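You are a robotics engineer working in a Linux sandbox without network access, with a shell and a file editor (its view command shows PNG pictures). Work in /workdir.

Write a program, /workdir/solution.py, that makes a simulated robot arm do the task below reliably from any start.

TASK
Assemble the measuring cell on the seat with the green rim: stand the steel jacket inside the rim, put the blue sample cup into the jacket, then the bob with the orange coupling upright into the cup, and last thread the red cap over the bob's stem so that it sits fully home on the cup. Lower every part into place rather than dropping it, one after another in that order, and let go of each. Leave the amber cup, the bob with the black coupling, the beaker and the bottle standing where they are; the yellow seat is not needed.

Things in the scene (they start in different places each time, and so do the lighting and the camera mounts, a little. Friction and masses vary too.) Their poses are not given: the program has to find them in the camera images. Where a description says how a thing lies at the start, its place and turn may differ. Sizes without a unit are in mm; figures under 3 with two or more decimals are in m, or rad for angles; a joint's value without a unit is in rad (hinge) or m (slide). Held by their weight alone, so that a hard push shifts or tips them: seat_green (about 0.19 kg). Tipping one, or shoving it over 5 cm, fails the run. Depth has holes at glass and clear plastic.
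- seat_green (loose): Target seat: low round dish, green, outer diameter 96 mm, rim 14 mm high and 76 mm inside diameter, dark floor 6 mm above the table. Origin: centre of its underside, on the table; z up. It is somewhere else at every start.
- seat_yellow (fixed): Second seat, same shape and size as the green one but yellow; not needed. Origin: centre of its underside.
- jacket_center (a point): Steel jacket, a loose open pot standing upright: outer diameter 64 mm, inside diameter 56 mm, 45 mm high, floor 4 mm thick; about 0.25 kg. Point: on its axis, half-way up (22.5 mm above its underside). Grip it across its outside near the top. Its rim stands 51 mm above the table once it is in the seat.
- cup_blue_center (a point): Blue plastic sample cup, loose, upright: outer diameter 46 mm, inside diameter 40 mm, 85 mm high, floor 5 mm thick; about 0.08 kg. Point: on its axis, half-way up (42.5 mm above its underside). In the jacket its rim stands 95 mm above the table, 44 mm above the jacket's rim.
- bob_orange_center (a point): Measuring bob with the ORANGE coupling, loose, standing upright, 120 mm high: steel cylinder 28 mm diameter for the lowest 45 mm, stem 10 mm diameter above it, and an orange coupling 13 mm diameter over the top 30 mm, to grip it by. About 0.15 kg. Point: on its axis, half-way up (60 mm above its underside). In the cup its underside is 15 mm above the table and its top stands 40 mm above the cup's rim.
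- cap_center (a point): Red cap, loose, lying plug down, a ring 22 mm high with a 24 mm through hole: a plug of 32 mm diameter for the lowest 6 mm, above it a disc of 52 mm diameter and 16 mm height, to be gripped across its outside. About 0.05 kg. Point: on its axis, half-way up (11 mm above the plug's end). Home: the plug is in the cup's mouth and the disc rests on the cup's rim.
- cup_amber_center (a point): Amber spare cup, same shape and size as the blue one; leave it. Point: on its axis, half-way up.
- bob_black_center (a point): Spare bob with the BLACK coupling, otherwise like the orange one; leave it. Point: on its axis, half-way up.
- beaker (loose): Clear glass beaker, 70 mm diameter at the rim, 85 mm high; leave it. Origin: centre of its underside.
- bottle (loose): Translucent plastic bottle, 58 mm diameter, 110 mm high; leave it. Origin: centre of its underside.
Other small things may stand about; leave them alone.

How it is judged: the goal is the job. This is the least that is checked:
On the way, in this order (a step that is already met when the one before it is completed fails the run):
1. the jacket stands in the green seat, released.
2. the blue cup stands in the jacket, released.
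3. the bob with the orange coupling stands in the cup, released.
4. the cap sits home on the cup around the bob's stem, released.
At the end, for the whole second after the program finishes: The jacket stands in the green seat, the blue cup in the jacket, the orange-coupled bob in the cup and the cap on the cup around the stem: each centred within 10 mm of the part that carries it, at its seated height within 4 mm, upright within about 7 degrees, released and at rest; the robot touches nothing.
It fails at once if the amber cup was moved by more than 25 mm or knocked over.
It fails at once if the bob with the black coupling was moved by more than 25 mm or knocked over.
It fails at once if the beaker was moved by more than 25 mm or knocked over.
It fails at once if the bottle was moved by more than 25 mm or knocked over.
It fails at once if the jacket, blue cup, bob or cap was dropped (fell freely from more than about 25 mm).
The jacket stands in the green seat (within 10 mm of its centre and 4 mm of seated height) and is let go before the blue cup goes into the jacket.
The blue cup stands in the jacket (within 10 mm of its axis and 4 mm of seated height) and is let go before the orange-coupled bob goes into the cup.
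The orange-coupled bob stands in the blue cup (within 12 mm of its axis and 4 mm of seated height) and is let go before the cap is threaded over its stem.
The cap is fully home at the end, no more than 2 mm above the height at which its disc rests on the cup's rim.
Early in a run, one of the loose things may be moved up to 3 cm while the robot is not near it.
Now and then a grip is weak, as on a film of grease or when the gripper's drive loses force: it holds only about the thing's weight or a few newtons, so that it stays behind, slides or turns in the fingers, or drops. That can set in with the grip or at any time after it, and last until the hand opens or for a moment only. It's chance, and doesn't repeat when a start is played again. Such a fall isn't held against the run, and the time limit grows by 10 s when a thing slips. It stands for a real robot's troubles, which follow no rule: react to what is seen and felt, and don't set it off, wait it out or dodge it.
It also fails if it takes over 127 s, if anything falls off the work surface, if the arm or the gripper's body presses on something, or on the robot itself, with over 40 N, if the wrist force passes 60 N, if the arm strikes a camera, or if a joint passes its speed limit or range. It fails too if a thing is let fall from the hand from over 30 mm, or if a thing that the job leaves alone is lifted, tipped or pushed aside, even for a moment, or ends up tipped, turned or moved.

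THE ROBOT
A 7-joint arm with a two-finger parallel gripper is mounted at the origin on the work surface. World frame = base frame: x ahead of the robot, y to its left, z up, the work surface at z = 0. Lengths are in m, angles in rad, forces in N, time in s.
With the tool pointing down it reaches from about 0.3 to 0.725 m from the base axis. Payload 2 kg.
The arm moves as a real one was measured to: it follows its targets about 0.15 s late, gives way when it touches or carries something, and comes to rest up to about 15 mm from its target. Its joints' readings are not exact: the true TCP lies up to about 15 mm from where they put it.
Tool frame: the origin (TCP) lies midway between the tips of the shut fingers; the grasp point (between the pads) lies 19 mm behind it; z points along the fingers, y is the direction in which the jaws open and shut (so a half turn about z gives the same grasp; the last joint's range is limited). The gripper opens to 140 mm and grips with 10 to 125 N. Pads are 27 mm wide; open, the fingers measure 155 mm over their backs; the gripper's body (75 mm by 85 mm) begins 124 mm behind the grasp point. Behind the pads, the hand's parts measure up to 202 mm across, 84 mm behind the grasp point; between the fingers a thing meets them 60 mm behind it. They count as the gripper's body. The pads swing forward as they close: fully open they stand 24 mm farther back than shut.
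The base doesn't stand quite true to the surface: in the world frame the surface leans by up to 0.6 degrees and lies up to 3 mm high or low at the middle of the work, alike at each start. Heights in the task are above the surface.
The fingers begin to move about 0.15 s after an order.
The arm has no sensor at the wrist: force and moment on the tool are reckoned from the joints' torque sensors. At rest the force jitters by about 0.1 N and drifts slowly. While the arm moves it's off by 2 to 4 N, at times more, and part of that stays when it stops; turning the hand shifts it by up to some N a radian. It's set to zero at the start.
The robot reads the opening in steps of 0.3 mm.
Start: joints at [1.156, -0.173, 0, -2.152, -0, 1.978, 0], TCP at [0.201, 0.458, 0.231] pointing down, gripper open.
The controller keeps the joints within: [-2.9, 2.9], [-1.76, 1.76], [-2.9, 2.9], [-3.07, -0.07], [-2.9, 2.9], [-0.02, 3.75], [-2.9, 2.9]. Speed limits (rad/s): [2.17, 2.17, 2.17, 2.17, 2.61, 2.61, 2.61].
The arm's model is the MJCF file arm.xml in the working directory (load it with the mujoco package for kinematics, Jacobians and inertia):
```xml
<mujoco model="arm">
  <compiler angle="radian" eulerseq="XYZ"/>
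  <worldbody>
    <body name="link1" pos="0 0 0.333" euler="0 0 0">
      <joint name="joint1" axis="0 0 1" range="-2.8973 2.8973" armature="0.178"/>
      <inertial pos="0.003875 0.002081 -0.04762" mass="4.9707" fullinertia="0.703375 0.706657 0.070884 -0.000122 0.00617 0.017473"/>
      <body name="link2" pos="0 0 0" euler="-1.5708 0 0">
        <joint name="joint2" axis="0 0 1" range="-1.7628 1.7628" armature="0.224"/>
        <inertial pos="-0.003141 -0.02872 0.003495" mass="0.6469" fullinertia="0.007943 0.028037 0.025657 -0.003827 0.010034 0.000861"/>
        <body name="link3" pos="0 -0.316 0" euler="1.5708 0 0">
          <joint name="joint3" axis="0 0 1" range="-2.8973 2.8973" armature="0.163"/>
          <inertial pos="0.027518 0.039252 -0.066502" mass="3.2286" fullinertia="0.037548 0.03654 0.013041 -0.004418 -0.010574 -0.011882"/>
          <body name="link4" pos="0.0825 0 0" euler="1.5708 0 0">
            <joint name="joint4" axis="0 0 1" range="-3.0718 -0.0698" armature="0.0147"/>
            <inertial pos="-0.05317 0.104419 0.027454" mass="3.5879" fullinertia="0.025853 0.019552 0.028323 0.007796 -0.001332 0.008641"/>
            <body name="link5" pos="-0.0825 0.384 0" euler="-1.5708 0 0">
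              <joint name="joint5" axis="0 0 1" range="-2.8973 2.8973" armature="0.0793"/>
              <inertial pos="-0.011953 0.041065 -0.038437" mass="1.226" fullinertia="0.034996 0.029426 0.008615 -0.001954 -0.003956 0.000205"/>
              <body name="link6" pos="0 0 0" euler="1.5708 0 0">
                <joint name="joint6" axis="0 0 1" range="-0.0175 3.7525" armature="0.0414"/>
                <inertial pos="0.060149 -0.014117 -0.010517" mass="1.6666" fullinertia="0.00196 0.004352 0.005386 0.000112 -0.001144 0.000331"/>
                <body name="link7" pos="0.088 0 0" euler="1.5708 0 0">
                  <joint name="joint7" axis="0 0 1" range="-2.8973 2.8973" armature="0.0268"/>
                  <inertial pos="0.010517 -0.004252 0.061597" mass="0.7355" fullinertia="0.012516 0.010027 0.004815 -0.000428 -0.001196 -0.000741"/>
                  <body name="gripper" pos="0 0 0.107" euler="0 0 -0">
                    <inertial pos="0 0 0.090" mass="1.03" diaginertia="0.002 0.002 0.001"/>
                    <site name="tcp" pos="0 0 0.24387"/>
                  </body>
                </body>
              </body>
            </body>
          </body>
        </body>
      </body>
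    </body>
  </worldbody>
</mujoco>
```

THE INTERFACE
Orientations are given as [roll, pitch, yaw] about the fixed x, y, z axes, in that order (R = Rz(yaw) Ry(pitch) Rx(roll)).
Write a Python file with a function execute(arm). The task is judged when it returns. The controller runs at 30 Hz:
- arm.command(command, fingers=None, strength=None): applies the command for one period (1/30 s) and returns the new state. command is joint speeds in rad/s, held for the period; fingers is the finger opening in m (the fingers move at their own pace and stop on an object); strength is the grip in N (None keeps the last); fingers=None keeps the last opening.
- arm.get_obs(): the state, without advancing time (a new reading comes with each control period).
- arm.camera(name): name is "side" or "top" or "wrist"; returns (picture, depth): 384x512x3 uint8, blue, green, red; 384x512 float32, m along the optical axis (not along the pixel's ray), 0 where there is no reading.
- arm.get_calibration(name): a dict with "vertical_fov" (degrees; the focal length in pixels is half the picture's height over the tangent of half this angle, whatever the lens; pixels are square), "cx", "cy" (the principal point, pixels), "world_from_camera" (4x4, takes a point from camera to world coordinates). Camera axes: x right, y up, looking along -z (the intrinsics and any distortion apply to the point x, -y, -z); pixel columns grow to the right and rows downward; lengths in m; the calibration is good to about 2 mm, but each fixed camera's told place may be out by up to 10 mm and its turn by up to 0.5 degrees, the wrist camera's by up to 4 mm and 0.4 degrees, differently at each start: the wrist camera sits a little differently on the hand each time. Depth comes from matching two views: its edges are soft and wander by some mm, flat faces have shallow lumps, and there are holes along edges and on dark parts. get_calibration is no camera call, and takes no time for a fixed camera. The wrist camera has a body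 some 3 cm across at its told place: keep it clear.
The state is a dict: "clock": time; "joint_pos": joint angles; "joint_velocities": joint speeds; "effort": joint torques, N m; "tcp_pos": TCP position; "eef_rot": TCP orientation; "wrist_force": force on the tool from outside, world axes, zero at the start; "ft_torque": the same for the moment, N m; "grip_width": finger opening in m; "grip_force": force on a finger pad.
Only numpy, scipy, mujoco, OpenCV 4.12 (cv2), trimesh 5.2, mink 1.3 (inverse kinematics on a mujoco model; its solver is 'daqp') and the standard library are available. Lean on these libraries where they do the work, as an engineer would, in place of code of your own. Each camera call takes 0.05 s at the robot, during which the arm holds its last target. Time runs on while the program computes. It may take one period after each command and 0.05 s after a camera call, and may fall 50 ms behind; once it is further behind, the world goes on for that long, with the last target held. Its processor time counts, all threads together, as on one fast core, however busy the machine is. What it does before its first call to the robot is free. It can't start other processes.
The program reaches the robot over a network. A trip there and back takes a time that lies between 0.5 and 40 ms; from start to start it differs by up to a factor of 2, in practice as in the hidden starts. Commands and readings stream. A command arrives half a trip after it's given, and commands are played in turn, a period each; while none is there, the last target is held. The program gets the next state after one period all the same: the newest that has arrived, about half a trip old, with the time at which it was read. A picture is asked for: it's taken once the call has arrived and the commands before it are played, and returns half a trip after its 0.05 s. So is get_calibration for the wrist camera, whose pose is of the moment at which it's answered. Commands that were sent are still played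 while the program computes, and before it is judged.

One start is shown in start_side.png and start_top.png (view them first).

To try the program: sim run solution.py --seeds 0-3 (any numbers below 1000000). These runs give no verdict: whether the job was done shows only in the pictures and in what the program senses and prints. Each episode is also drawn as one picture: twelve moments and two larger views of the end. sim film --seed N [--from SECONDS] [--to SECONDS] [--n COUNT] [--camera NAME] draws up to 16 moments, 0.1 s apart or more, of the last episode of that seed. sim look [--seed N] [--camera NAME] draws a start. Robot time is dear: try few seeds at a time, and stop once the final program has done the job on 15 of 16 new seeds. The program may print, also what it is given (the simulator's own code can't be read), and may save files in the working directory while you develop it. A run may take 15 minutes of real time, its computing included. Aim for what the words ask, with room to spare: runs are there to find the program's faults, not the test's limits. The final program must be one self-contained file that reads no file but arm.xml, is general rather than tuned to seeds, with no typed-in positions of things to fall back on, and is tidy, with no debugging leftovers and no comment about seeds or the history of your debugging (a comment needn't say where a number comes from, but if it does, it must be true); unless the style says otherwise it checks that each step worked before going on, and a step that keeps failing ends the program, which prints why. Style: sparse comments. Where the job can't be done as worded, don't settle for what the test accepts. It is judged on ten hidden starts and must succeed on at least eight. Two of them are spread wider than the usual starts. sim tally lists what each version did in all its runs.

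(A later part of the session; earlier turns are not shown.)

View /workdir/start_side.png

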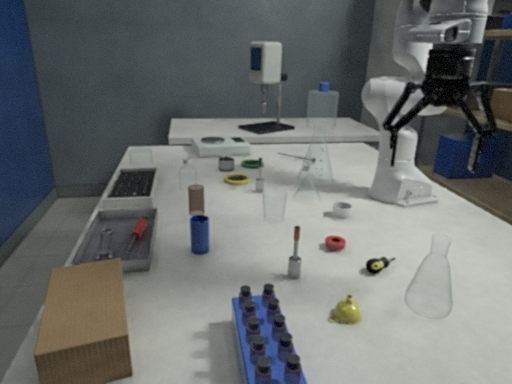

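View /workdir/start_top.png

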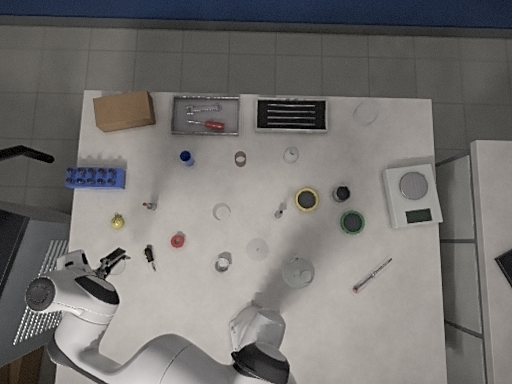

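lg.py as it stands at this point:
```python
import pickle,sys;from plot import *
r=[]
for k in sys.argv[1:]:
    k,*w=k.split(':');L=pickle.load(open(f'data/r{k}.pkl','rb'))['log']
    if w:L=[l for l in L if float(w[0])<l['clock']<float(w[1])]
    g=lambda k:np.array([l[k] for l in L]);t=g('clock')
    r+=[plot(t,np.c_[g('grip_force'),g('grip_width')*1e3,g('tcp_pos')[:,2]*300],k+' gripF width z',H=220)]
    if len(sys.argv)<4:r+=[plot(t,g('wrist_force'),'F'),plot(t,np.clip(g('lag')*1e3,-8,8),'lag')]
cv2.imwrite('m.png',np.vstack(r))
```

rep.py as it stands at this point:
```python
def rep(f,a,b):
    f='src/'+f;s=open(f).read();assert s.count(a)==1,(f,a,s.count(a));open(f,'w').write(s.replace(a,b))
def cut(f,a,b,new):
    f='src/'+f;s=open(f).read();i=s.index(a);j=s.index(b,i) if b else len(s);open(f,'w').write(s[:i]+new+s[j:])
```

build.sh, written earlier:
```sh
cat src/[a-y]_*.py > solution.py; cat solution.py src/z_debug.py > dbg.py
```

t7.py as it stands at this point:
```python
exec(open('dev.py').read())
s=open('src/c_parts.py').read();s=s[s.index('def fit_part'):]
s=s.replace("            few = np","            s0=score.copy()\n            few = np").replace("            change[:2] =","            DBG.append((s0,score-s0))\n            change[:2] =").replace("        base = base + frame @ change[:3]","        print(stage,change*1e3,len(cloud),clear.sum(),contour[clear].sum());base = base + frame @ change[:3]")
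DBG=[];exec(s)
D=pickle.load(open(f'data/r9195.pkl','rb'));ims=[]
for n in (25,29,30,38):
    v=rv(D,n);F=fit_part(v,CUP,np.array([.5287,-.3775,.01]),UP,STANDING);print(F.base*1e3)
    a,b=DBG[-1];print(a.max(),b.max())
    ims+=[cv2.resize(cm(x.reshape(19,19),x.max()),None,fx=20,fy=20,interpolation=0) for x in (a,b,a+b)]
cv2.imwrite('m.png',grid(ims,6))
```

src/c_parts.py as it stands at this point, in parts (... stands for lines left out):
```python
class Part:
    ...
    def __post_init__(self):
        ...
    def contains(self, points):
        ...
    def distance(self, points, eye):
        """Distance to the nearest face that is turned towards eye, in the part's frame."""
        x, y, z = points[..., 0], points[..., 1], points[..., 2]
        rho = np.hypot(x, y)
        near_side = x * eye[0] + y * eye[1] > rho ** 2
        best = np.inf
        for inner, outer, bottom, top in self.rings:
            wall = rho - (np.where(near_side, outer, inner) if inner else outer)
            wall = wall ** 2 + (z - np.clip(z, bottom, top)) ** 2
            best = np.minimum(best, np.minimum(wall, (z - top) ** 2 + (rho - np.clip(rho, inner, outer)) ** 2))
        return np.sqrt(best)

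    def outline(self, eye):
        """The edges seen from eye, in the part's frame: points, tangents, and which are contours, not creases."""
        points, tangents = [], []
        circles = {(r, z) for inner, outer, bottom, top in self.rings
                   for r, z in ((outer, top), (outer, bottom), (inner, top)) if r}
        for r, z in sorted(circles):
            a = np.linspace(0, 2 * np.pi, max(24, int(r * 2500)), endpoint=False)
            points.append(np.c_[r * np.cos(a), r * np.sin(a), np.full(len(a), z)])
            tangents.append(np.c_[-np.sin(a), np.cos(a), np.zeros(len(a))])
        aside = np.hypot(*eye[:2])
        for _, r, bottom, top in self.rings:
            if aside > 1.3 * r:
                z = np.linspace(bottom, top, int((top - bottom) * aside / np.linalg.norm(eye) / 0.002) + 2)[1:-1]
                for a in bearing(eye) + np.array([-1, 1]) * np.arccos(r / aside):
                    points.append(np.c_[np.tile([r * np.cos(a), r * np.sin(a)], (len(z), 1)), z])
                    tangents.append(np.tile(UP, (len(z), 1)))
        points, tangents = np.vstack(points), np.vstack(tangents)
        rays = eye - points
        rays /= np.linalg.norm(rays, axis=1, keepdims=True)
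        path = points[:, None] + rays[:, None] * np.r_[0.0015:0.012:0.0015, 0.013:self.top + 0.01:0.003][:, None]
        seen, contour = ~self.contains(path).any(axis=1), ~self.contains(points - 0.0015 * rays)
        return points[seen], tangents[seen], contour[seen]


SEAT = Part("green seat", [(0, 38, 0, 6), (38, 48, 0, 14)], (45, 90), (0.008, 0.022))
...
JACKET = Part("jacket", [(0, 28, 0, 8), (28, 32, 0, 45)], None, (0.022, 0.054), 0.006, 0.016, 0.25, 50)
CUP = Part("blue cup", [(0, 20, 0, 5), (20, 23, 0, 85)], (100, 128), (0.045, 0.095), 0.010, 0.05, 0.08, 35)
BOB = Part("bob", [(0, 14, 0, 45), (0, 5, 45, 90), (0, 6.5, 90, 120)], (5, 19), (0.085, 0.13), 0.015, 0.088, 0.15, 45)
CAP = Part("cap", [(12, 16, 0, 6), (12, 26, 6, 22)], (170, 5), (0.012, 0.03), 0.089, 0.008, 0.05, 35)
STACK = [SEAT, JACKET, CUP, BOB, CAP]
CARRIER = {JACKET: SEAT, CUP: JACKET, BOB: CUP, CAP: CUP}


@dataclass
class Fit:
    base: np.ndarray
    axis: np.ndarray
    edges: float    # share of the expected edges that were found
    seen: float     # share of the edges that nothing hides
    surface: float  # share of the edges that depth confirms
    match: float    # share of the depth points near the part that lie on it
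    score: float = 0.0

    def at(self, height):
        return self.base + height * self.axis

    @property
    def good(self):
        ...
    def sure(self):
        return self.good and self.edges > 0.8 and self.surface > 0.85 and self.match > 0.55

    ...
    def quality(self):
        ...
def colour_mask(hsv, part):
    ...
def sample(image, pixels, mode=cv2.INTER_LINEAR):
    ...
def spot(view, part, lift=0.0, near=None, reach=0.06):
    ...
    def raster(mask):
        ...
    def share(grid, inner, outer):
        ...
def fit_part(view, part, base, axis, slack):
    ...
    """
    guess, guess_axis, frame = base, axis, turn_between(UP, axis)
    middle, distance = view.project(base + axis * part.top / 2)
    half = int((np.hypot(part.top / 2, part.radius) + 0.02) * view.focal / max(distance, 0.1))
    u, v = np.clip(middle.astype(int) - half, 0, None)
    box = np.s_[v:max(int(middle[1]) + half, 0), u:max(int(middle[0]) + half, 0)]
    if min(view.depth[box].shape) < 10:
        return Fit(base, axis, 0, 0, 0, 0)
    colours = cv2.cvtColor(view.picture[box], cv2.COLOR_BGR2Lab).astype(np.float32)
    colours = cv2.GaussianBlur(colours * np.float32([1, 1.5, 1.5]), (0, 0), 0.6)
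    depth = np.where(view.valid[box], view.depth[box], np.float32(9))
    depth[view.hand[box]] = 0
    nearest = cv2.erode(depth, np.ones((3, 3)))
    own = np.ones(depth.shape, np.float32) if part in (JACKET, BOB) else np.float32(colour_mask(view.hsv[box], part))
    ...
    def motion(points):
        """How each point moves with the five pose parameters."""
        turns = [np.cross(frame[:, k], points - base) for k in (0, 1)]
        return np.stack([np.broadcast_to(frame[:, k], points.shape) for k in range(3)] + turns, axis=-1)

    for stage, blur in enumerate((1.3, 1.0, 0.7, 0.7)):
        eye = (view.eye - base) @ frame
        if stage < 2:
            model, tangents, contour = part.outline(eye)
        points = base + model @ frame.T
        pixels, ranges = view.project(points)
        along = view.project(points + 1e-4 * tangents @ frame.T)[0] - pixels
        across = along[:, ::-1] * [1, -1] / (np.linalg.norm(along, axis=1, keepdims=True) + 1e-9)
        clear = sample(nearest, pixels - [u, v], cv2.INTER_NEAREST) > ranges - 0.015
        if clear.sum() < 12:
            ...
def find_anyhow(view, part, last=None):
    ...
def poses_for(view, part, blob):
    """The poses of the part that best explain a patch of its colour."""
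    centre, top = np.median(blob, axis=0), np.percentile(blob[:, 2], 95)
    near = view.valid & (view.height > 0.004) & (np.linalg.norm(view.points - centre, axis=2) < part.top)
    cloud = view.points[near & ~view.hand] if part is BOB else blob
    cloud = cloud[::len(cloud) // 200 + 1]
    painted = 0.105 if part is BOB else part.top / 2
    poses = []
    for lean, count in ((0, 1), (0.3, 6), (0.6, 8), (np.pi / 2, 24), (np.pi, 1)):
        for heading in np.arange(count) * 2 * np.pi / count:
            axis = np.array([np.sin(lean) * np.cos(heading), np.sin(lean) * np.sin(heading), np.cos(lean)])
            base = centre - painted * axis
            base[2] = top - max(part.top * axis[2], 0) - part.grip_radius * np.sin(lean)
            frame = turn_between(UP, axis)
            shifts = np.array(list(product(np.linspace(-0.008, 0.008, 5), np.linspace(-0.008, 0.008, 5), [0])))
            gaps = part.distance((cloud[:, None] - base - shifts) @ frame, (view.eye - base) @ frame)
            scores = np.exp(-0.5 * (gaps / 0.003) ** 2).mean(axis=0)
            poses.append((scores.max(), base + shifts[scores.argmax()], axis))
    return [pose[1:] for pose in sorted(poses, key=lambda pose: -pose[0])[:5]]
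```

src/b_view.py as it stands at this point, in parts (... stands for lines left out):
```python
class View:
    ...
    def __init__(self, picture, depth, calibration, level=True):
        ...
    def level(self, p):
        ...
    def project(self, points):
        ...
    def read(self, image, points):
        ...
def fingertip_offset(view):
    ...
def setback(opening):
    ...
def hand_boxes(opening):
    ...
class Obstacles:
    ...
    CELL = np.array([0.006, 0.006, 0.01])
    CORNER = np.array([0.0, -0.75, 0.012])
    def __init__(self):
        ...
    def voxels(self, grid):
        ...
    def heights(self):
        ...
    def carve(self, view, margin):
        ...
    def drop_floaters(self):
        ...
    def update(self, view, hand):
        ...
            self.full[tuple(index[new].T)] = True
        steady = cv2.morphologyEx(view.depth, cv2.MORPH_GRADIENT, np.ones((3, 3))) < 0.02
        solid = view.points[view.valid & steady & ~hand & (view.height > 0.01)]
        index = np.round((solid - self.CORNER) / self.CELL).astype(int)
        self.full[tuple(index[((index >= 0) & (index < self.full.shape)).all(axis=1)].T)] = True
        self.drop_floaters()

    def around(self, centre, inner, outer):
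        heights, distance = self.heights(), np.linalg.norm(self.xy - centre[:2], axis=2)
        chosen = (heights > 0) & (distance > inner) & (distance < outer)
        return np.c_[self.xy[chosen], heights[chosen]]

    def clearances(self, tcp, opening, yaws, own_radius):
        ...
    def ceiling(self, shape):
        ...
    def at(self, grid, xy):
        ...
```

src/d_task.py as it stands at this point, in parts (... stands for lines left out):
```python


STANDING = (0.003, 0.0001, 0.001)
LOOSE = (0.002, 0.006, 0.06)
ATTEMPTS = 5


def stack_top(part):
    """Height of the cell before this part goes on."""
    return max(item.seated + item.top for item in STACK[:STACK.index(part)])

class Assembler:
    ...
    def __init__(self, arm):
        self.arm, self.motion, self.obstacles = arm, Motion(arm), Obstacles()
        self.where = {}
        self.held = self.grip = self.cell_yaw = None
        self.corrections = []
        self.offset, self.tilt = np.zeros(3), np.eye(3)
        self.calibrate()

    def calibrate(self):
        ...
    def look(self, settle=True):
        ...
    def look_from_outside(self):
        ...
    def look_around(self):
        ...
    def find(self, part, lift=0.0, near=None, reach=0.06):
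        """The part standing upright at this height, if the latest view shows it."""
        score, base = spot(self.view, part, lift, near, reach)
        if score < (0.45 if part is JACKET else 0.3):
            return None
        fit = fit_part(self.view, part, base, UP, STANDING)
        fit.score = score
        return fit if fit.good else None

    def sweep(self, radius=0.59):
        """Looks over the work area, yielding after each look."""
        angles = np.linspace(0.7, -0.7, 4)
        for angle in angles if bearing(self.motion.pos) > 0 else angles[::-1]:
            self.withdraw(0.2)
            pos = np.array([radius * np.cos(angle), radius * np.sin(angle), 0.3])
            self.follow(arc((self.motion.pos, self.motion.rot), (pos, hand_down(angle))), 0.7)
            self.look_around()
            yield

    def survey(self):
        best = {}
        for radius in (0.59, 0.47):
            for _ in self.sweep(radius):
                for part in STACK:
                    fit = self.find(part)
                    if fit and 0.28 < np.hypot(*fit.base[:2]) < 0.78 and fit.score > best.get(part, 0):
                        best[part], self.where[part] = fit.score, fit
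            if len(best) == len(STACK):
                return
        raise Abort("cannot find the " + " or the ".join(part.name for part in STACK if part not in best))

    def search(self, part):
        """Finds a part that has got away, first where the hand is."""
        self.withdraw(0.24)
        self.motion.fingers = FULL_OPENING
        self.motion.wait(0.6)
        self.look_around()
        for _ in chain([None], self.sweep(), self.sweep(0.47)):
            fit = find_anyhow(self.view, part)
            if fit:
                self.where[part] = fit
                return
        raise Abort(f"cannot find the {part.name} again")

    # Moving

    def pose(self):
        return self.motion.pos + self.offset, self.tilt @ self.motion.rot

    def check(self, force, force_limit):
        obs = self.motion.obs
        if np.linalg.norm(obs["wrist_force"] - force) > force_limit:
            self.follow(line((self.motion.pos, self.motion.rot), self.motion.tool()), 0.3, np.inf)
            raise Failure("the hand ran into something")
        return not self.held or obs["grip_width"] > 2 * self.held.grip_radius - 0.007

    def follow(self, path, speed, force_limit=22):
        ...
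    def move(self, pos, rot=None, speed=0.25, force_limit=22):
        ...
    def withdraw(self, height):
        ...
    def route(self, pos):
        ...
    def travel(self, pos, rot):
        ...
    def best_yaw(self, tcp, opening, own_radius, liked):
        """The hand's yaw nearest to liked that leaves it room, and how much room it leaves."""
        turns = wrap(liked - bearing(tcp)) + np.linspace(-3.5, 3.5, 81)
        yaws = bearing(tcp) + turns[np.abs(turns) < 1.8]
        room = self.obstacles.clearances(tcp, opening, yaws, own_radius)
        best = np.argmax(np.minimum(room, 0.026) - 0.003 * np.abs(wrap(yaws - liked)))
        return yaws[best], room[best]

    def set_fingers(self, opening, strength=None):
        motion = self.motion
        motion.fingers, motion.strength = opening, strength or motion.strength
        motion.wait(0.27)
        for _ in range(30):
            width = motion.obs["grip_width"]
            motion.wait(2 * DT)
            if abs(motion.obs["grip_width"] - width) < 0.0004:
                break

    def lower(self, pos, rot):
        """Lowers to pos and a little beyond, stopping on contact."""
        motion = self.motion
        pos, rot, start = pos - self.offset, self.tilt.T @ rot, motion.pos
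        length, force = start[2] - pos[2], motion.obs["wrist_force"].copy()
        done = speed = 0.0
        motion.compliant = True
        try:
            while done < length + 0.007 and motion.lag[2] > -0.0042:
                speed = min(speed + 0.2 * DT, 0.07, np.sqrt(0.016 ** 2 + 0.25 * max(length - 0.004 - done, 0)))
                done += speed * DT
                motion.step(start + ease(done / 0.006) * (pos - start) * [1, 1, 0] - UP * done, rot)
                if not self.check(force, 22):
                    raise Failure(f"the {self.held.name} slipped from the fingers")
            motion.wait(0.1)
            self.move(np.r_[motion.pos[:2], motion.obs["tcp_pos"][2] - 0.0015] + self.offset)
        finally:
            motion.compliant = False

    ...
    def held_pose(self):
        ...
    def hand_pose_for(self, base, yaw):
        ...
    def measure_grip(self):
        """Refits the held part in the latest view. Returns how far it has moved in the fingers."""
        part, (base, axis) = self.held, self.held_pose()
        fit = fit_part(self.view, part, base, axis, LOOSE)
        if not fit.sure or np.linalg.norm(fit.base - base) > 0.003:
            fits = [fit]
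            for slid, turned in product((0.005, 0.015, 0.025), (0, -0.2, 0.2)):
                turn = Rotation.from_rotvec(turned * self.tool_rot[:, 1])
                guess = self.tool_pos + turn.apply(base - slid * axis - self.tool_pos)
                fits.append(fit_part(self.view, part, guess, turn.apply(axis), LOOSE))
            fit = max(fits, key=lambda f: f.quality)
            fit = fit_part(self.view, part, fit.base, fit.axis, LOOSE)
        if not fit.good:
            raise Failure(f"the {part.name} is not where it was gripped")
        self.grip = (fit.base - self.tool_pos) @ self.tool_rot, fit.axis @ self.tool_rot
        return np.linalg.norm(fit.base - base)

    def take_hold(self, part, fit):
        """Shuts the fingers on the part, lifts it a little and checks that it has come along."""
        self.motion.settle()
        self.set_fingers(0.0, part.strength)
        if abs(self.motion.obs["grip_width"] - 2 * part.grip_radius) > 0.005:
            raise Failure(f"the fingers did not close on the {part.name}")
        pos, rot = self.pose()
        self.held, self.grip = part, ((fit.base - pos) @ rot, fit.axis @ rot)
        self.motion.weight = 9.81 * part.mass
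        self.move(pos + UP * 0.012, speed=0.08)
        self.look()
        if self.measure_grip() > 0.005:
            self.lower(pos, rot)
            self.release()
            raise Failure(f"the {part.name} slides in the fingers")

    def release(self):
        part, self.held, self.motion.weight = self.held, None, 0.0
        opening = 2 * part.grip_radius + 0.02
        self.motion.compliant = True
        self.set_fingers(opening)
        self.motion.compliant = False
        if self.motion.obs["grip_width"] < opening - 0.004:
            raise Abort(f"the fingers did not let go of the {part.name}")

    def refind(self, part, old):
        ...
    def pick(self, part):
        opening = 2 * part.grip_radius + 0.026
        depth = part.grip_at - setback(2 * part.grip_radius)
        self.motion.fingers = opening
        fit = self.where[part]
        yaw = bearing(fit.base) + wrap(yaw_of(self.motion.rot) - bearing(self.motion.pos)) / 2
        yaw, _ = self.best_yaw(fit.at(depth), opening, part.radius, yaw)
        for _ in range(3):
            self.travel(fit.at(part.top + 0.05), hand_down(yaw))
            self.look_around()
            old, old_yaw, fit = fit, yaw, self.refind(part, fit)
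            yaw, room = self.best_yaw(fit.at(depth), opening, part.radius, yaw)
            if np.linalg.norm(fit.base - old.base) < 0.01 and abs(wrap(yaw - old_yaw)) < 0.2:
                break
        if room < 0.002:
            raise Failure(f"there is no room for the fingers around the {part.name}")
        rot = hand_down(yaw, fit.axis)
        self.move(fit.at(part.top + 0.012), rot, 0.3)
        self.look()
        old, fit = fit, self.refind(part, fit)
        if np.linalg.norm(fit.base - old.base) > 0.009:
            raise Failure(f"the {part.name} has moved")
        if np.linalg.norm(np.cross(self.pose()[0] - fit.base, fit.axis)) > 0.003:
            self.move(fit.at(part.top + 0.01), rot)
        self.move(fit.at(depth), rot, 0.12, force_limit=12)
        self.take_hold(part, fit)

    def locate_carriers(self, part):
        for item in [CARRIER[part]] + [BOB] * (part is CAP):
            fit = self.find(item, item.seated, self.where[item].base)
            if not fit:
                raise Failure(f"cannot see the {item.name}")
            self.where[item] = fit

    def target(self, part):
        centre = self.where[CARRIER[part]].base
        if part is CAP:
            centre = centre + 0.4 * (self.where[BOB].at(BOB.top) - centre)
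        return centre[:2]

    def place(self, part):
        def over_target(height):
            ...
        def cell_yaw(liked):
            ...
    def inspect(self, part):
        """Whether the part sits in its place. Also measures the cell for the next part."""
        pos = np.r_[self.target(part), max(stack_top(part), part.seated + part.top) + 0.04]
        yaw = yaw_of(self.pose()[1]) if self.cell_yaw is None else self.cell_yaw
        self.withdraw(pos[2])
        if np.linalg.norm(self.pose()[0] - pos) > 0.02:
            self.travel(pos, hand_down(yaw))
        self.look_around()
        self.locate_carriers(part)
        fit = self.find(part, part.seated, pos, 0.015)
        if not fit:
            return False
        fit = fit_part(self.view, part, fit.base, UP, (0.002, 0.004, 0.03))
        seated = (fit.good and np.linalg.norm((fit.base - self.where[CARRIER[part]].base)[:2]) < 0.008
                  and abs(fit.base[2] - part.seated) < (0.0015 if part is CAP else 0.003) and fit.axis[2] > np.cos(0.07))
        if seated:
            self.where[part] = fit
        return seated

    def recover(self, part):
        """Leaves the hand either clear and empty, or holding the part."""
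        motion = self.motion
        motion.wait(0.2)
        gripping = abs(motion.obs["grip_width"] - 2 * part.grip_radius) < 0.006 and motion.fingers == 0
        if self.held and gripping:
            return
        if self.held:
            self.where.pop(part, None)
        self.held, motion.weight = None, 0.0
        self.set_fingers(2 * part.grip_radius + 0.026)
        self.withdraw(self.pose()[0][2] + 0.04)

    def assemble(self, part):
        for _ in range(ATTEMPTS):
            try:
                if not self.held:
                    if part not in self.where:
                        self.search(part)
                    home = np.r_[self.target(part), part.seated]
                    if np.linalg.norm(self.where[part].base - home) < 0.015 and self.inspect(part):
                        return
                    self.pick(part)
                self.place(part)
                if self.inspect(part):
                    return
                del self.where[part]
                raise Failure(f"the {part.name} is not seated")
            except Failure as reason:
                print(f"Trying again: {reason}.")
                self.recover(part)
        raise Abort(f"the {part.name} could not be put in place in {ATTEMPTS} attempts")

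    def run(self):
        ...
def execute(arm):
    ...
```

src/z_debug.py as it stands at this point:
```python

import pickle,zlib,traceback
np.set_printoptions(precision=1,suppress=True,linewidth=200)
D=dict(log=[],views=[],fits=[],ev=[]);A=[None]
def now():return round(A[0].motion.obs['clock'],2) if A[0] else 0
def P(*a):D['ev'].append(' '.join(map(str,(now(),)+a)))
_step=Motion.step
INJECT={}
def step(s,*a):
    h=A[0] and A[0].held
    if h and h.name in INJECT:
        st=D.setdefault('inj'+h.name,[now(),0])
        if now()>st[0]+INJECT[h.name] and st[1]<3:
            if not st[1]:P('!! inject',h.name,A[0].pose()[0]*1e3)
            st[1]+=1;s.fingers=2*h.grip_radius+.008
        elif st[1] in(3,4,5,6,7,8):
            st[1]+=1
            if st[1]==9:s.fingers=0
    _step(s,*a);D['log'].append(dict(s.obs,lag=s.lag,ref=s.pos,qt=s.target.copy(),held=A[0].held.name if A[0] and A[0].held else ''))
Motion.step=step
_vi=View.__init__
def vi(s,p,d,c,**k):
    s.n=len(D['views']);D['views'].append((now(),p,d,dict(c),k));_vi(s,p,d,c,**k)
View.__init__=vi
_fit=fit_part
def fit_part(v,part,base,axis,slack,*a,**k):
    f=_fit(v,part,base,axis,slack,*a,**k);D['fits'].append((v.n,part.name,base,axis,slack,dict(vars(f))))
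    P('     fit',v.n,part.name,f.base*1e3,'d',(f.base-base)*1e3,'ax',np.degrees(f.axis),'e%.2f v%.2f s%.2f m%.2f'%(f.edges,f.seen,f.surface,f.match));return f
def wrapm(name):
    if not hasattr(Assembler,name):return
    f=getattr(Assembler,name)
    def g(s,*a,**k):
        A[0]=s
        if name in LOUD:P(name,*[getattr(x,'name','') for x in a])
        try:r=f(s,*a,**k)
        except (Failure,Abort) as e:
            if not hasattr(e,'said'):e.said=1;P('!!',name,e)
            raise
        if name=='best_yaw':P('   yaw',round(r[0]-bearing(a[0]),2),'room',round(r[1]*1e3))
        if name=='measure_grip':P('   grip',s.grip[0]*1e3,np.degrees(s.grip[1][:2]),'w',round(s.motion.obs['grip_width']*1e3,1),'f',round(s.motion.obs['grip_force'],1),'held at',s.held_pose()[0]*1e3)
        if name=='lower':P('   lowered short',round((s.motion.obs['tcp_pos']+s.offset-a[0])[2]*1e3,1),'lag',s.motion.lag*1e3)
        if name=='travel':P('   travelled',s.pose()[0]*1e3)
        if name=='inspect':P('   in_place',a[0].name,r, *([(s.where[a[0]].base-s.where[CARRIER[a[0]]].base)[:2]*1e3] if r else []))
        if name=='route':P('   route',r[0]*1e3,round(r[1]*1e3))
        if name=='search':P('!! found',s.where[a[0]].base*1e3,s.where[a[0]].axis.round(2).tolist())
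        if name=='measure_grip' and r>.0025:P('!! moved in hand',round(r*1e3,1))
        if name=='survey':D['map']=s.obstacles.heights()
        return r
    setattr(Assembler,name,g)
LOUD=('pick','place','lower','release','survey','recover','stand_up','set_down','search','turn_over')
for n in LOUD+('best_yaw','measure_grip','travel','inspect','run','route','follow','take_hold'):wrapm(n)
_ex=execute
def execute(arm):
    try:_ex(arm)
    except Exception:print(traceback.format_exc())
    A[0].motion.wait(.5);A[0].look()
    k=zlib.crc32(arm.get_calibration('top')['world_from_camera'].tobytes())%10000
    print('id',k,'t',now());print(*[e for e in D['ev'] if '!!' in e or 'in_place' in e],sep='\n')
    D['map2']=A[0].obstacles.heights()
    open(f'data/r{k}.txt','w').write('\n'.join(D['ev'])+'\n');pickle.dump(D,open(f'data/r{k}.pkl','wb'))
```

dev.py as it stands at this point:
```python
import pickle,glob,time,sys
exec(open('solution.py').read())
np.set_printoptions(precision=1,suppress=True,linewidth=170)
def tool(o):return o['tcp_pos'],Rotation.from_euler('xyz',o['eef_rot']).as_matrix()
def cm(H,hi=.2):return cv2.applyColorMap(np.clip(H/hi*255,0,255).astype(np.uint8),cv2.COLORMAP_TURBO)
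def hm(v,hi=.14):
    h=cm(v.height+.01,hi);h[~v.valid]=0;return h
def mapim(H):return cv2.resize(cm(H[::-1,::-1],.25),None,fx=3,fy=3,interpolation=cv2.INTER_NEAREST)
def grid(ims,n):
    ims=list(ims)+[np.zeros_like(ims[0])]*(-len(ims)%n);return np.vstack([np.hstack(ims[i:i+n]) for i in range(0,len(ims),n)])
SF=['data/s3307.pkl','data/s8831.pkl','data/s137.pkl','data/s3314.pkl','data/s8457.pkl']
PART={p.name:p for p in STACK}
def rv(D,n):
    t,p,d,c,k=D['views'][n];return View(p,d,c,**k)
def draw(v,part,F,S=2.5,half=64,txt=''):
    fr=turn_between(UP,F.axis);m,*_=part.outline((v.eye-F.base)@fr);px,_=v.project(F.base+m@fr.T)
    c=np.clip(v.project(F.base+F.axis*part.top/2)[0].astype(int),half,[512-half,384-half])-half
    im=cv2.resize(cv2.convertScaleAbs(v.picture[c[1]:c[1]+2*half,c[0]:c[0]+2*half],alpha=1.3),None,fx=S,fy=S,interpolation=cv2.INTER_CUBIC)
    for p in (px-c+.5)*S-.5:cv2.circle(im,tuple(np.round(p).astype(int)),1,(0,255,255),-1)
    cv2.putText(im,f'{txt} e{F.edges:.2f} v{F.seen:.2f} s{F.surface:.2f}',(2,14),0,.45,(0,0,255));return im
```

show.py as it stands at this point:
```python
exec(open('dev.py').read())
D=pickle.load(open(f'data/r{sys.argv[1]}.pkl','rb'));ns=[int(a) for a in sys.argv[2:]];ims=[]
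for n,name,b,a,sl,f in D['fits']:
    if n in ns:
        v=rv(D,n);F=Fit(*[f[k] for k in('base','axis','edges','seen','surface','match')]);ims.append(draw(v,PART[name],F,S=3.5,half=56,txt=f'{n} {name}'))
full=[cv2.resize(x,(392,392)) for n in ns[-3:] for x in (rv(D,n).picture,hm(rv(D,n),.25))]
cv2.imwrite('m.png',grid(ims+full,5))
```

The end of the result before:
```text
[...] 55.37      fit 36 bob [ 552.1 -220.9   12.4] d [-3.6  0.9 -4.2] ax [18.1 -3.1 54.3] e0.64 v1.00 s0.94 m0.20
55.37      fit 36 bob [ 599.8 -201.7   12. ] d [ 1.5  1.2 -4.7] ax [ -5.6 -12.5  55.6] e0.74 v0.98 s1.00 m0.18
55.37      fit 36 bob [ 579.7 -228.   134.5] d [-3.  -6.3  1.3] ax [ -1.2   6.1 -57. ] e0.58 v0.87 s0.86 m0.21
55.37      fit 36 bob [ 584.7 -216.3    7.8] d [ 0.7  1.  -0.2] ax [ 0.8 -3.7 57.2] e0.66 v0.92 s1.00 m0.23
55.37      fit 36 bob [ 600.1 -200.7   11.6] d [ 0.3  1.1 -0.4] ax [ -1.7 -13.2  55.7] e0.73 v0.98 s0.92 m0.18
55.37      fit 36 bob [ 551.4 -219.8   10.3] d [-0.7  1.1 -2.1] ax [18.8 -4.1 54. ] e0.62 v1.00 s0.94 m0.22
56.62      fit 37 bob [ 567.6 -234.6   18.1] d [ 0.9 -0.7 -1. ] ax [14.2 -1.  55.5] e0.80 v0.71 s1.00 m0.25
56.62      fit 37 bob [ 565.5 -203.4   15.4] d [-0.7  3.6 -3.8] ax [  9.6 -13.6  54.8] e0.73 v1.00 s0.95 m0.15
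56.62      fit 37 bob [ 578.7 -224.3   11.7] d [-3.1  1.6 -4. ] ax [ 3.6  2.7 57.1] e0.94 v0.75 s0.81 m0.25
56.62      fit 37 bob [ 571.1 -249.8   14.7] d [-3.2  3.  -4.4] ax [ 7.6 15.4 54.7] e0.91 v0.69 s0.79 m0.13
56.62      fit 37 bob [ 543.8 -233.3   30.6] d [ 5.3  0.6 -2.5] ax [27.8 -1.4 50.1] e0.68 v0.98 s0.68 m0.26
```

```bash
cd /workdir; python lg.py 8260:19:31 4624; grep "grip \[" data/r8260.txt data/r6997.txt | cut -c1-120
```

View /workdir/m.png

```text
data/r8260.txt:10.34    grip [ 0.7  0.  13.5] [-0.5  0. ] w 62.6 f 52.0 held at [ 559.9 -132.3   11.4]
data/r8260.txt:12.82    grip [ 0.9 -0.  13.5] [-0.8  0.2] w 62.6 f 52.0 held at [570.8 207.8  70.1]
data/r8260.txt:14.12    grip [ 0.8  0.1 13.5] [-0.5 -0.1] w 62.6 f 52.0 held at [537.5 196.7  31.9]
data/r8260.txt:16.07    grip [ 0.8  0.  13.5] [-0.6  0.1] w 62.6 f 52.0 held at [539.6 197.8   6.1]
data/r8260.txt:21.62    grip [ 0.1 -0.4 52.5] [-0.1  0.3] w 44.6 f 6.4 held at [411.6 331.3   8.6]
data/r8260.txt:24.7    grip [ 0.  -0.2 54.6] [-0.1  0.2] w 43.4 f 42.1 held at [538.  197.3  65.8]
data/r8260.txt:27.25    grip [-0.2 -0.  54.7] [0.  0.1] w 43.4 f 42.2 held at [539.1 197.6   9.2]
data/r8260.txt:42.97    grip [ 0.6 -0.1 49.5] [-0.3  0.2] w 44.8 f 34.6 held at [538.7 196.9  20.7]
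data/r8260.txt:45.42    grip [ 0.7 -0.2 49.3] [-0.4  0.2] w 44.8 f 34.6 held at [539.5 199.4  69. ]
data/r8260.txt:47.98    grip [ 0.6 -0.2 49.3] [-0.4  0.3] w 44.8 f 34.7 held at [538.8 198.    9.3]
data/r6997.txt:11.19    grip [-0.6  0.2 25.6] [-0.2  0.2] w 62.0 f 8.6 held at [525.1 281.3  -0.1]
data/r6997.txt:17.58    grip [ 0.3 -0.1 13.3] [-0.6  0.4] w 60.6 f 53.6 held at [525.4 281.8  11.5]
data/r6997.txt:19.77    grip [ 0.3  0.  13.4] [-0.6  0.1] w 60.6 f 53.7 held at [410. 439.  75.]
data/r6997.txt:21.07    grip [ 0.2  0.1 13.3] [-0.6 -0.1] w 60.6 f 53.7 held at [386.5 413.5  31.4]
data/r6997.txt:23.08    grip [-0.1  0.1 13.3] [-0.1 -0. ] w 60.6 f 53.8 held at [387.4 415.1   6.1]
data/r6997.txt:30.06    grip [ 0.9  0.5 49.9] [-0.3 -0.2] w 44.0 f 35.0 held at [ 338.5 -361.6   11. ]
data/r6997.txt:35.45    grip [ 0.8  0.3 50.1] [-0.2 -0.1] w 44.0 f 34.9 held at [386.2 414.9  68.5]
data/r6997.txt:37.9    grip [ 0.6  0.4 50.1] [-0.1 -0.3] w 44.0 f 35.1 held at [387.9 414.8   9.4]
data/r6997.txt:55.79    grip [ 0.   0.4 49.6] [-0.1 -0.2] w 45.1 f 34.7 held at [388.8 416.5  20.8]
data/r6997.txt:58.08    grip [ 0.   0.4 49.6] [-0.  -0.4] w 45.1 f 34.7 held at [387.1 413.5  68.5]
data/r6997.txt:60.56    grip [-0.   0.6 49.7] [-0.  -0.4] w 45.1 f 34.8 held at [387.9 415.    9.1]
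data/r6997.txt:65.77    grip [ 0.5  0.2 88.3] [-0.4  0. ] w 10.7 f 45.0 held at [498.9 435.9  12.1]
data/r6997.txt:68.42    grip [ 1.8  0.7 91.9] [-1.  -0.6] w 10.2 f 49.1 held at [387.9 414.8 108.6]
data/r6997.txt:71.62    grip [ 0.3  0.6 91.9] [-0.2 -0.5] w 10.2 f 49.3 held at [387.1 414.7  15.1]
data/r6997.txt:78.08    grip [0.6 0.4 6.4] [-0.1 -0.5] w 49.1 f 35.1 held at [616.7  -3.   11.9]
data/r6997.txt:81.96    grip [0.2 0.3 6.4] [-0.  -0.5] w 49.1 f 35.1 held at [386.5 413.6 153.3]
data/r6997.txt:84.47    grip [-0.4  0.4  6.3] [ 0.1 -0.6] w 49.1 f 35.2 held at [387.3 414.3  88.9]
```

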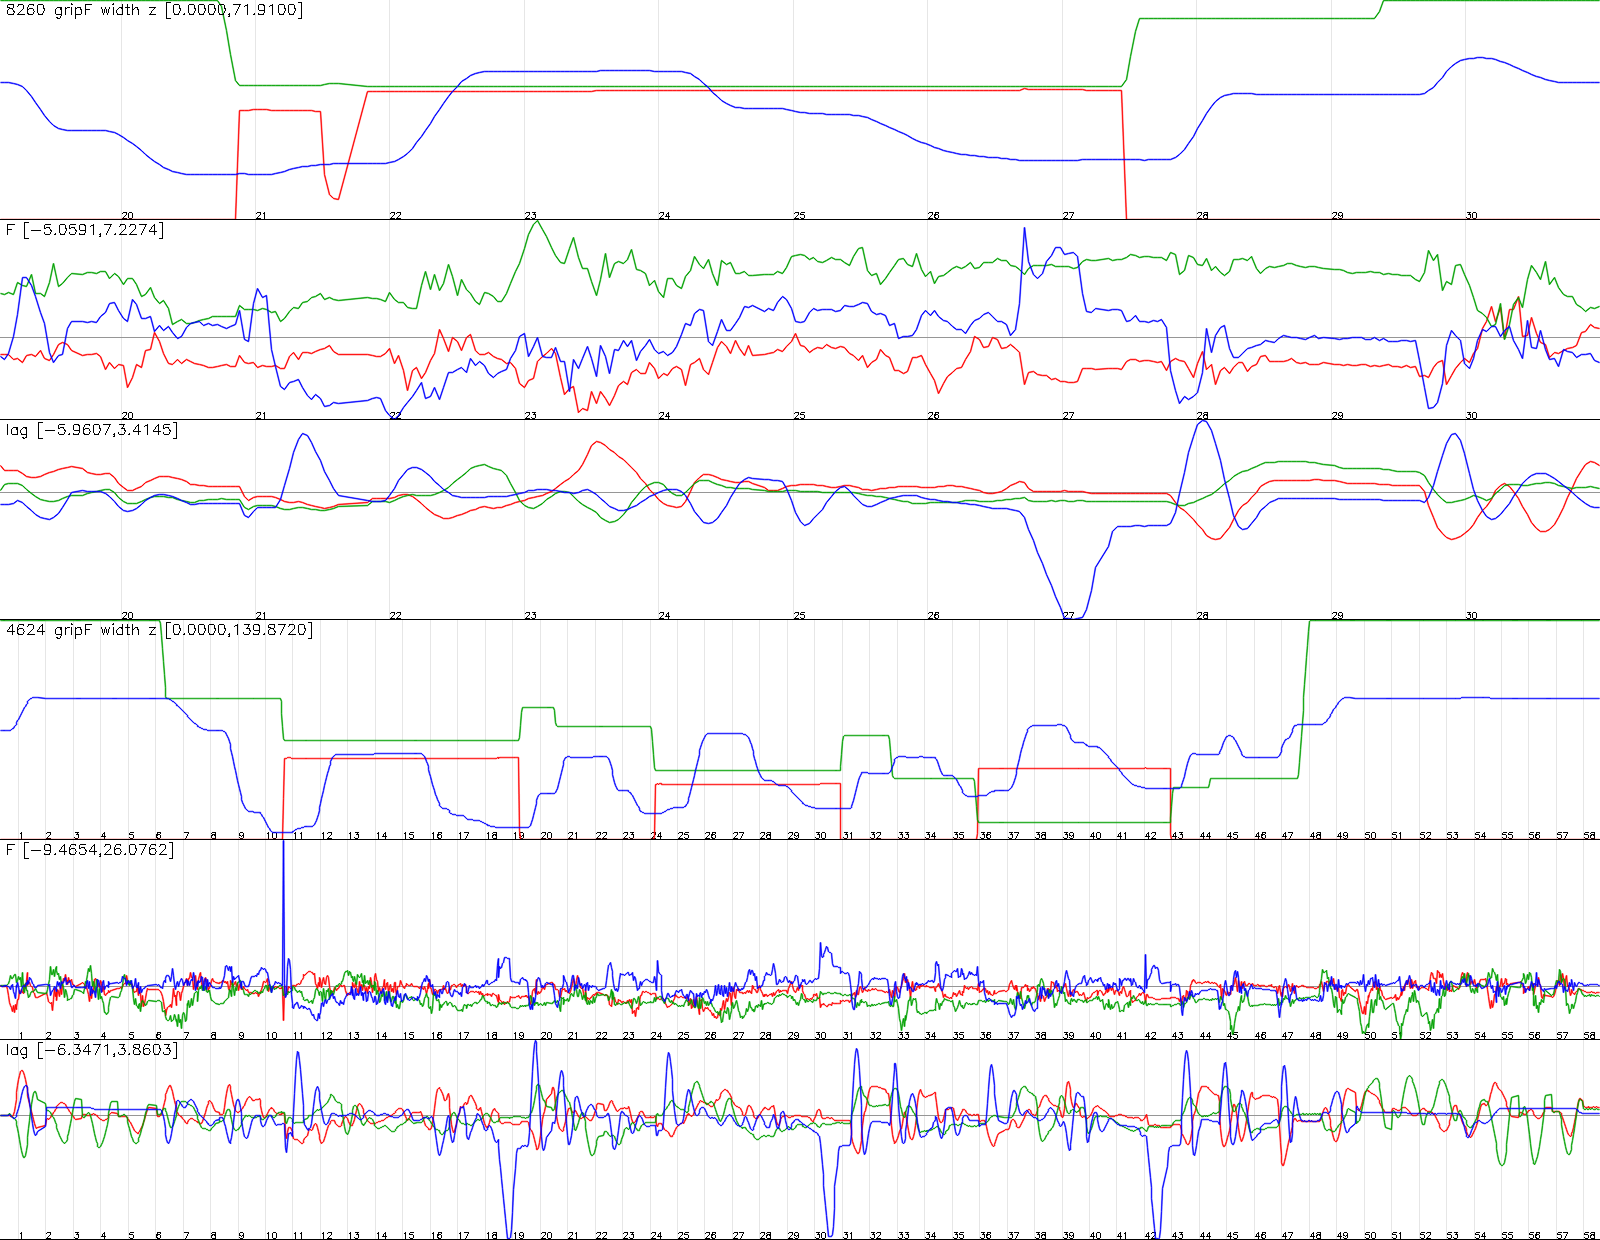

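```bash
cd /workdir; python - <<'E'
from rep import *
f='c_parts.py'
rep(f,"(z - top) ** 2 + (rho","(z - (top if eye[2] > top else bottom)) ** 2 + (rho")
rep(f,"(outer, bottom), (inner, top)) if r}","(outer, bottom), (inner, top if eye[2] > top else bottom)) if r}")
rep(f,"self.match > 0.55","self.match > 0.5")
rep(f,"(np.pi / 2, 24), (np.pi, 1)):","(np.pi / 2, 24), (np.pi, part is CAP)):")
f='b_view.py'
rep(f,"    def around(",'''    def remove(self, centre, radius, height):
        levels = self.CORNER[2] + np.arange(self.full.shape[2]) * self.CELL[2]
        self.full &= ~((np.linalg.norm(self.xy - centre[:2], axis=2) < radius)[..., None] & (levels > height))

    def around(''')
f='d_task.py'
rep(f,"ATTEMPTS = 5","ATTEMPTS = 6")
rep(f,"self.held = self.grip = self.cell_yaw = None","self.held = self.grip = self.squeeze = self.cell_yaw = None")
rep(f,"        return fit if fit.good else None","        return fit if fit.good and (lift or fit.match > 0.5) else None")
rep(f,"            fit = find_anyhow(self.view, part)\n","            fit = (self.find(part, part.seated, self.where[CARRIER[part]].base, 0.012) or self.find(part)\n                   or find_anyhow(self.view, part))\n")
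cut(f,"    def check(","    def move(",'''    def guard(self, force, force_limit):
        if np.linalg.norm(self.motion.obs["wrist_force"] - force) > force_limit:
            self.follow(line((self.motion.pos, self.motion.rot), self.motion.tool()), 0.3, np.inf)
            raise Failure("the hand ran into something")

    def gripping(self):
        return self.held and abs(self.motion.obs["grip_width"] - 2 * self.held.grip_radius) < 0.007

    def follow(self, path, speed, force_limit=22):
        """Follows a path in the arm's own frame. Brakes if the pad force changes, as it does in a slip."""
        duration = self.motion.duration(path, speed, 0.9 if self.squeeze else 1.6)
        if duration == np.inf:
            raise Failure("the hand cannot reach there")
        force, time, pace = self.motion.obs["wrist_force"].copy(), 0.0, 1.0
        while time < duration and pace > 0:
            time += pace * DT
            self.motion.step(*path(ease(time / duration)))
            self.guard(force, force_limit)
            if pace < 1 or self.squeeze and abs(self.motion.obs["grip_force"] - self.squeeze) > 3.5:
                pace -= 0.1
        if pace < 1:
            raise Failure(f"the grip on the {self.held.name} gave way")

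''')
rep(f,"        motion.compliant = True\n        try:","        motion.compliant, self.squeeze = True, None\n        try:")
rep(f,"                if not self.check(force, 22):","                self.guard(force, 22)\n                if not self.gripping():")
rep(f,"        return np.linalg.norm(fit.base - base)\n","        self.squeeze = self.motion.obs[\"grip_force\"]\n        return np.linalg.norm(fit.base - base)\n")
cut(f,"        self.set_fingers(0.0, part.strength)","    def release(",'''        self.motion.strength = part.strength
        for opening in 2 * part.grip_radius + np.arange(0.006, -0.008, -0.002):
            self.motion.fingers = opening
            self.motion.step()
        self.set_fingers(0.0)
        if abs(self.motion.obs["grip_width"] - 2 * part.grip_radius) > 0.005:
            raise Failure(f"the fingers did not close on the {part.name}")
        if self.grip_is_weak():
            raise Failure(f"the grip on the {part.name} is weak")
        pos, rot = self.pose()
        self.held, self.grip = part, ((fit.base - pos) @ rot, fit.axis @ rot)
        self.motion.weight = 9.81 * part.mass
        self.move(pos + UP * 0.012, speed=0.08)
        self.look()
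        if self.measure_grip() > 0.003 or self.grip_is_weak():
            self.lower(pos + UP * (fit.base[2] + 0.012 - self.held_pose()[0][2]), rot)
            self.release()
            raise Failure(f"the {part.name} slides in the fingers")
        self.obstacles.remove(fit.at(part.top / 2), part.radius + 0.013, fit.base[2] + 0.004)

    def grip_is_weak(self):
        return self.motion.obs["grip_force"] < 0.6 * self.motion.strength

    def free_place(self, near, shape):
        """The nearest place on the table, within reach, at which the shape touches nothing."""
        xy = self.obstacles.xy
        free = (self.obstacles.ceiling(shape) <= 0) & (np.abs(np.linalg.norm(xy, axis=2) - 0.54) < 0.15)
        free &= np.abs(xy[..., 1]) < 0.48
        if not free.any():
            raise Abort("there is no free place on the table")
        return xy[free][np.linalg.norm(xy[free] - near[:2], axis=1).argmin()]

    def set_down(self):
        """Puts the held part on the table close by, to be gripped afresh."""
        part, self.squeeze = self.held, None
        pos, rot = self.pose()
        drop, yaw = self.grip[0][2], yaw_of(rot)
        place = self.free_place(pos, [(part.radius + 0.018, 0), (part.grip_radius + 0.035, -drop), (0.085, -drop - 0.05)])
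        if np.linalg.norm(place - pos[:2]) > 0.006:
            self.travel(*self.hand_pose_for(np.r_[place, pos[2] - drop], yaw))
        self.move(*self.hand_pose_for(np.r_[place, min(pos[2] - drop, part.top - part.grip_at)], yaw), 0.4)
        self.lower(*self.hand_pose_for(np.r_[place, 0], yaw))
        self.release()
        self.where[part] = Fit(np.r_[place, 0], UP)
        self.withdraw(part.top + 0.03)

''')
rep(f,"        part, self.held, self.motion.weight = self.held, None, 0.0\n","        part, self.held, self.squeeze, self.motion.weight = self.held, None, None, 0.0\n")
rep(f,"    def set_fingers(self, opening, strength=None):","    def set_fingers(self, opening):")
rep(f,"        motion.fingers, motion.strength = opening, strength or motion.strength\n","        motion.fingers = opening\n")
cut(f,"    def locate_carriers","    def target(",'''    def locate_carriers(self, part):
        for item in [CARRIER[part]] + [BOB] * (part is CAP):
            old = self.where[item]
            fit = self.find(item, item.seated, old.base, 0.05) or fit_part(self.view, item, old.base, UP, STANDING)
            if not fit.good:
                raise Failure(f"cannot see the {item.name}")
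            self.where[item] = fit

''')
rep(f,"        self.look_around()\n        self.locate_carriers(part)\n","        self.look_around()\n")
rep(f,'''            self.where[part] = fit
        return seated''','''            self.where[part] = fit
            cup = fit_part(self.view, CUP, self.where[CUP].base, UP, STANDING) if part is BOB else None
            if cup and cup.good:
                self.where[CUP] = cup
        else:
            self.cell_yaw = None
        return seated''')
rep(f,"        yaw = yaw_of(self.pose()[1]) if self.cell_yaw is None else self.cell_yaw\n","        yaw = bearing(pos) if self.cell_yaw is None else self.cell_yaw\n")
rep(f,"        if np.linalg.norm(self.pose()[0] - pos) > 0.02:\n            self.travel(pos, hand_down(yaw))","        if np.linalg.norm(self.pose()[0] - pos) > 0.02 or self.motion.rot[2, 2] > -0.99:\n            self.travel(pos, hand_down(yaw))")
cut(f,"    def recover(","    def assemble(",'''    def recover(self, part):
        """Leaves the hand either clear and empty, or holding the part firmly."""
        self.squeeze = None
        try:
            if self.gripping() and not self.grip_is_weak():
                self.look()
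                self.measure_grip()
                self.look()
                depth = part.top - self.grip[0][2]
                if self.measure_grip() < 0.0015 and depth > 0.4 * (part.top - part.grip_at) and self.grip[1][2] < -0.96:
                    return
        except Failure as reason:
            print(f"Then {reason}.")
        try:
            if self.gripping():
                self.set_down()
        except Failure as reason:
            if self.gripping():
                raise Abort(f"cannot put the {part.name} down: {reason}")
        if self.held:
            self.where.pop(part, None)
            self.cell_yaw = None
        self.held, self.squeeze, self.motion.weight = None, None, 0.0
        self.set_fingers(2 * part.grip_radius + 0.026)

''')
rep('c_parts.py','''    edges: float    # share of the expected edges that were found
    seen: float     # share of the edges that nothing hides
    surface: float  # share of the edges that depth confirms
    match: float    # share''','''    edges: float = 0.0      # share of the expected edges that were found
    seen: float = 0.0       # share of the edges that nothing hides
    surface: float = 0.0    # share of the edges that depth confirms
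    match: float = 0.0      # share''')
s=open('src/c_parts.py').read().replace("Fit(base, axis, 0, 0, 0, 0)","Fit(base, axis)");open('src/c_parts.py','w').write(s)
f='z_debug.py'
rep(f,"D['views'].append((now(),p,d,dict(c),k))","D['views'].append((now(),p,(d*2e4).clip(0,65535).astype(np.uint16),dict(c),k))")
rep(f,"pickle.dump(D,open(f'data/r{k}.pkl','wb'))","\n    import gzip;V=D.pop('views');pickle.dump(D,open(f'data/r{k}.pkl','wb'))\n    for i in range(0,len(V),30):pickle.dump(V[i:i+30],open(f'data/r{k}_{i//30}.vw','wb'))")
rep(f,"f'data/r{k}.txt','w').write('\\n'.join(D['ev'])+'\\n');","f'data/r{k}.txt','w').write('\\n'.join(D['ev'])+'\\n')")
rep(f,"    A[0].motion.wait(.5);A[0].look()\n","")
rep(f,"INJECT={}","INJECT={} #inj")
E
python - <<'E'
s=open('dev.py').read().replace("    t,p,d,c,k=D['views'][n];return View(p,d,c,**k)","    t,p,d,c,k=pickle.load(open(f\"data/r{D['id']}_{n//30}.vw\",'rb'))[n%30];return View(p,np.float32(d/2e4),c,**k)\ndef loadr(k):return dict(pickle.load(open(f'data/r{k}.pkl','rb')),id=k)");open('dev.py','w').write(s)
s=open('show.py').read().replace("pickle.load(open(f'data/r{sys.argv[1]}.pkl','rb'))","loadr(sys.argv[1])");open('show.py','w').write(s)
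E
rm data/r*.pkl; sh build.sh; sed "s/INJECT={} #inj/INJECT={'jacket':2.6,'blue cup':2.4,'bob':2.5,'cap':2.6}/" dbg.py > inj.py; sim run inj.py --seeds 7-9
```

```text
seed 7: ran (31.01 s, 2.21 s of it while the program computed)
  peaks (forces smoothed over 0.04 s; joint_speed as a share of its limit): {'wrist_N': 3.81, 'joint_speed': 0.51}
  printed:
    Trying again: the grip on the jacket is weak.
    Trying again: the grip on the jacket gave way.
    Stopped: cannot find the jacket again.
    id 4624 t 29.43
    11.24 !! take_hold the grip on the jacket is weak
    17.48 !! inject jacket [642.  299.4 282.9]
    17.98 !! follow the grip on the jacket gave way
    29.43 !! search cannot find the jacket again
seed 8: ran (50.52 s, 1.88 s of it while the program computed)
  peaks (forces smoothed over 0.04 s; joint_speed as a share of its limit): {'wrist_N': 4.69, 'joint_speed': 0.54}
  printed:
    Trying again: the grip on the jacket gave way.
    Trying again: the grip on the blue cup gave way.
    Trying again: the bob is not where it was gripped.
    Trying again: the hand cannot reach there.
    Trying again: the hand cannot reach there.
    Trying again: the hand cannot reach there.
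    Trying again: the hand cannot reach there.
    Trying again: the hand cannot reach there.
    Stopped: the bob could not be put in place in 6 attempts.
    id 8260 t 49.15
    12.55 !! inject jacket [574.7 189.   77.5]
    13.02 !! follow the grip on the jacket gave way
    14.15 !! lower the jacket slipped from the fingers
    16.82 !! found [568.  209.3  14. ] [0.0, 0.0, 1.0]
    26.6    in_place jacket True [-0.4 -0.3]
    32.92 !! inject blue cup [535.3 200.5 130.1]
    33.12 !! follow the grip on the blue cup gave way
    34.35 !! lower the blue cup slipped from the fingers
    36.62 !! found [538.5 197.7  10. ] [-0.0, 0.0, 1.0]
    37.73    in_place blue cup True [-0.6 -1.3]
    43.87 !! inject bob [573.  209.  219.4]
    44.1 !! moved in hand 22.0
    45.42 !! measure_grip the bob is not where it was gripped
    46.96 !! found [630.9 230.8  13.2] [0.91, 0.42, 0.0]
    46.96 !! follow the hand cannot reach there
    47.82 !! follow the hand cannot reach there
    48.15 !! follow the hand cannot reach there
    48.48 !! follow the hand cannot reach there
    48.82 !! follow the hand cannot reach there
    49.15 !! run the bob could not be put in place in 6 attempts
seed 9: ran (56.13 s, 2.92 s of it while the program computed)
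  peaks (forces smoothed over 0.04 s; joint_speed as a share of its limit): {'wrist_N': 4.67, 'joint_speed': 0.59}
  printed:
    Trying again: the grip on the jacket gave way.
    Trying again: the grip on the blue cup gave way.
    Trying again: the grip on the bob gave way.
    Trying again: the hand cannot reach there.
    Trying again: the hand cannot reach there.
    Trying again: the hand cannot reach there.
    Trying again: the hand cannot reach there.
    Trying again: the hand cannot reach there.
    Stopped: the bob could not be put in place in 6 attempts.
    id 6706 t 54.75
    13.4 !! inject jacket [653.  117.4 153.9]
    13.9 !! follow the grip on the jacket gave way
    15.8 !! found [634.   66.9   6.5] [-0.08, 0.21, 0.97]
    28.58    in_place jacket True [-0.3  0.5]
    34.83 !! inject blue cup [ 500.1 -192.2  126.1]
    35.0 !! follow the grip on the blue cup gave way
    36.3 !! lower the blue cup slipped from the fingers
    38.57 !! found [ 497.5 -189.2   10. ] [-0.0, -0.0, 1.0]
    39.62    in_place blue cup True [-0.7 -0.8]
    46.35 !! inject bob [497.  232.9 219.4]
    46.85 !! follow the grip on the bob gave way
    48.25 !! found [537.5 155.2  13.3] [0.51, -0.86, 0.0]
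    49.73 !! follow the hand cannot reach there
    51.03 !! follow the hand cannot reach there
    52.25 !! follow the hand cannot reach there
    53.21 !! follow the hand cannot reach there
    54.17 !! follow the hand cannot reach there
    54.75 !! run the bob could not be put in place in 6 attempts
seed 7 drawn, picture: /workdir/pics/film_22_7.png
seed 8 drawn, picture: /workdir/pics/film_22_8.png
seed 9 drawn, picture: /workdir/pics/film_22_9.png
3 run
```

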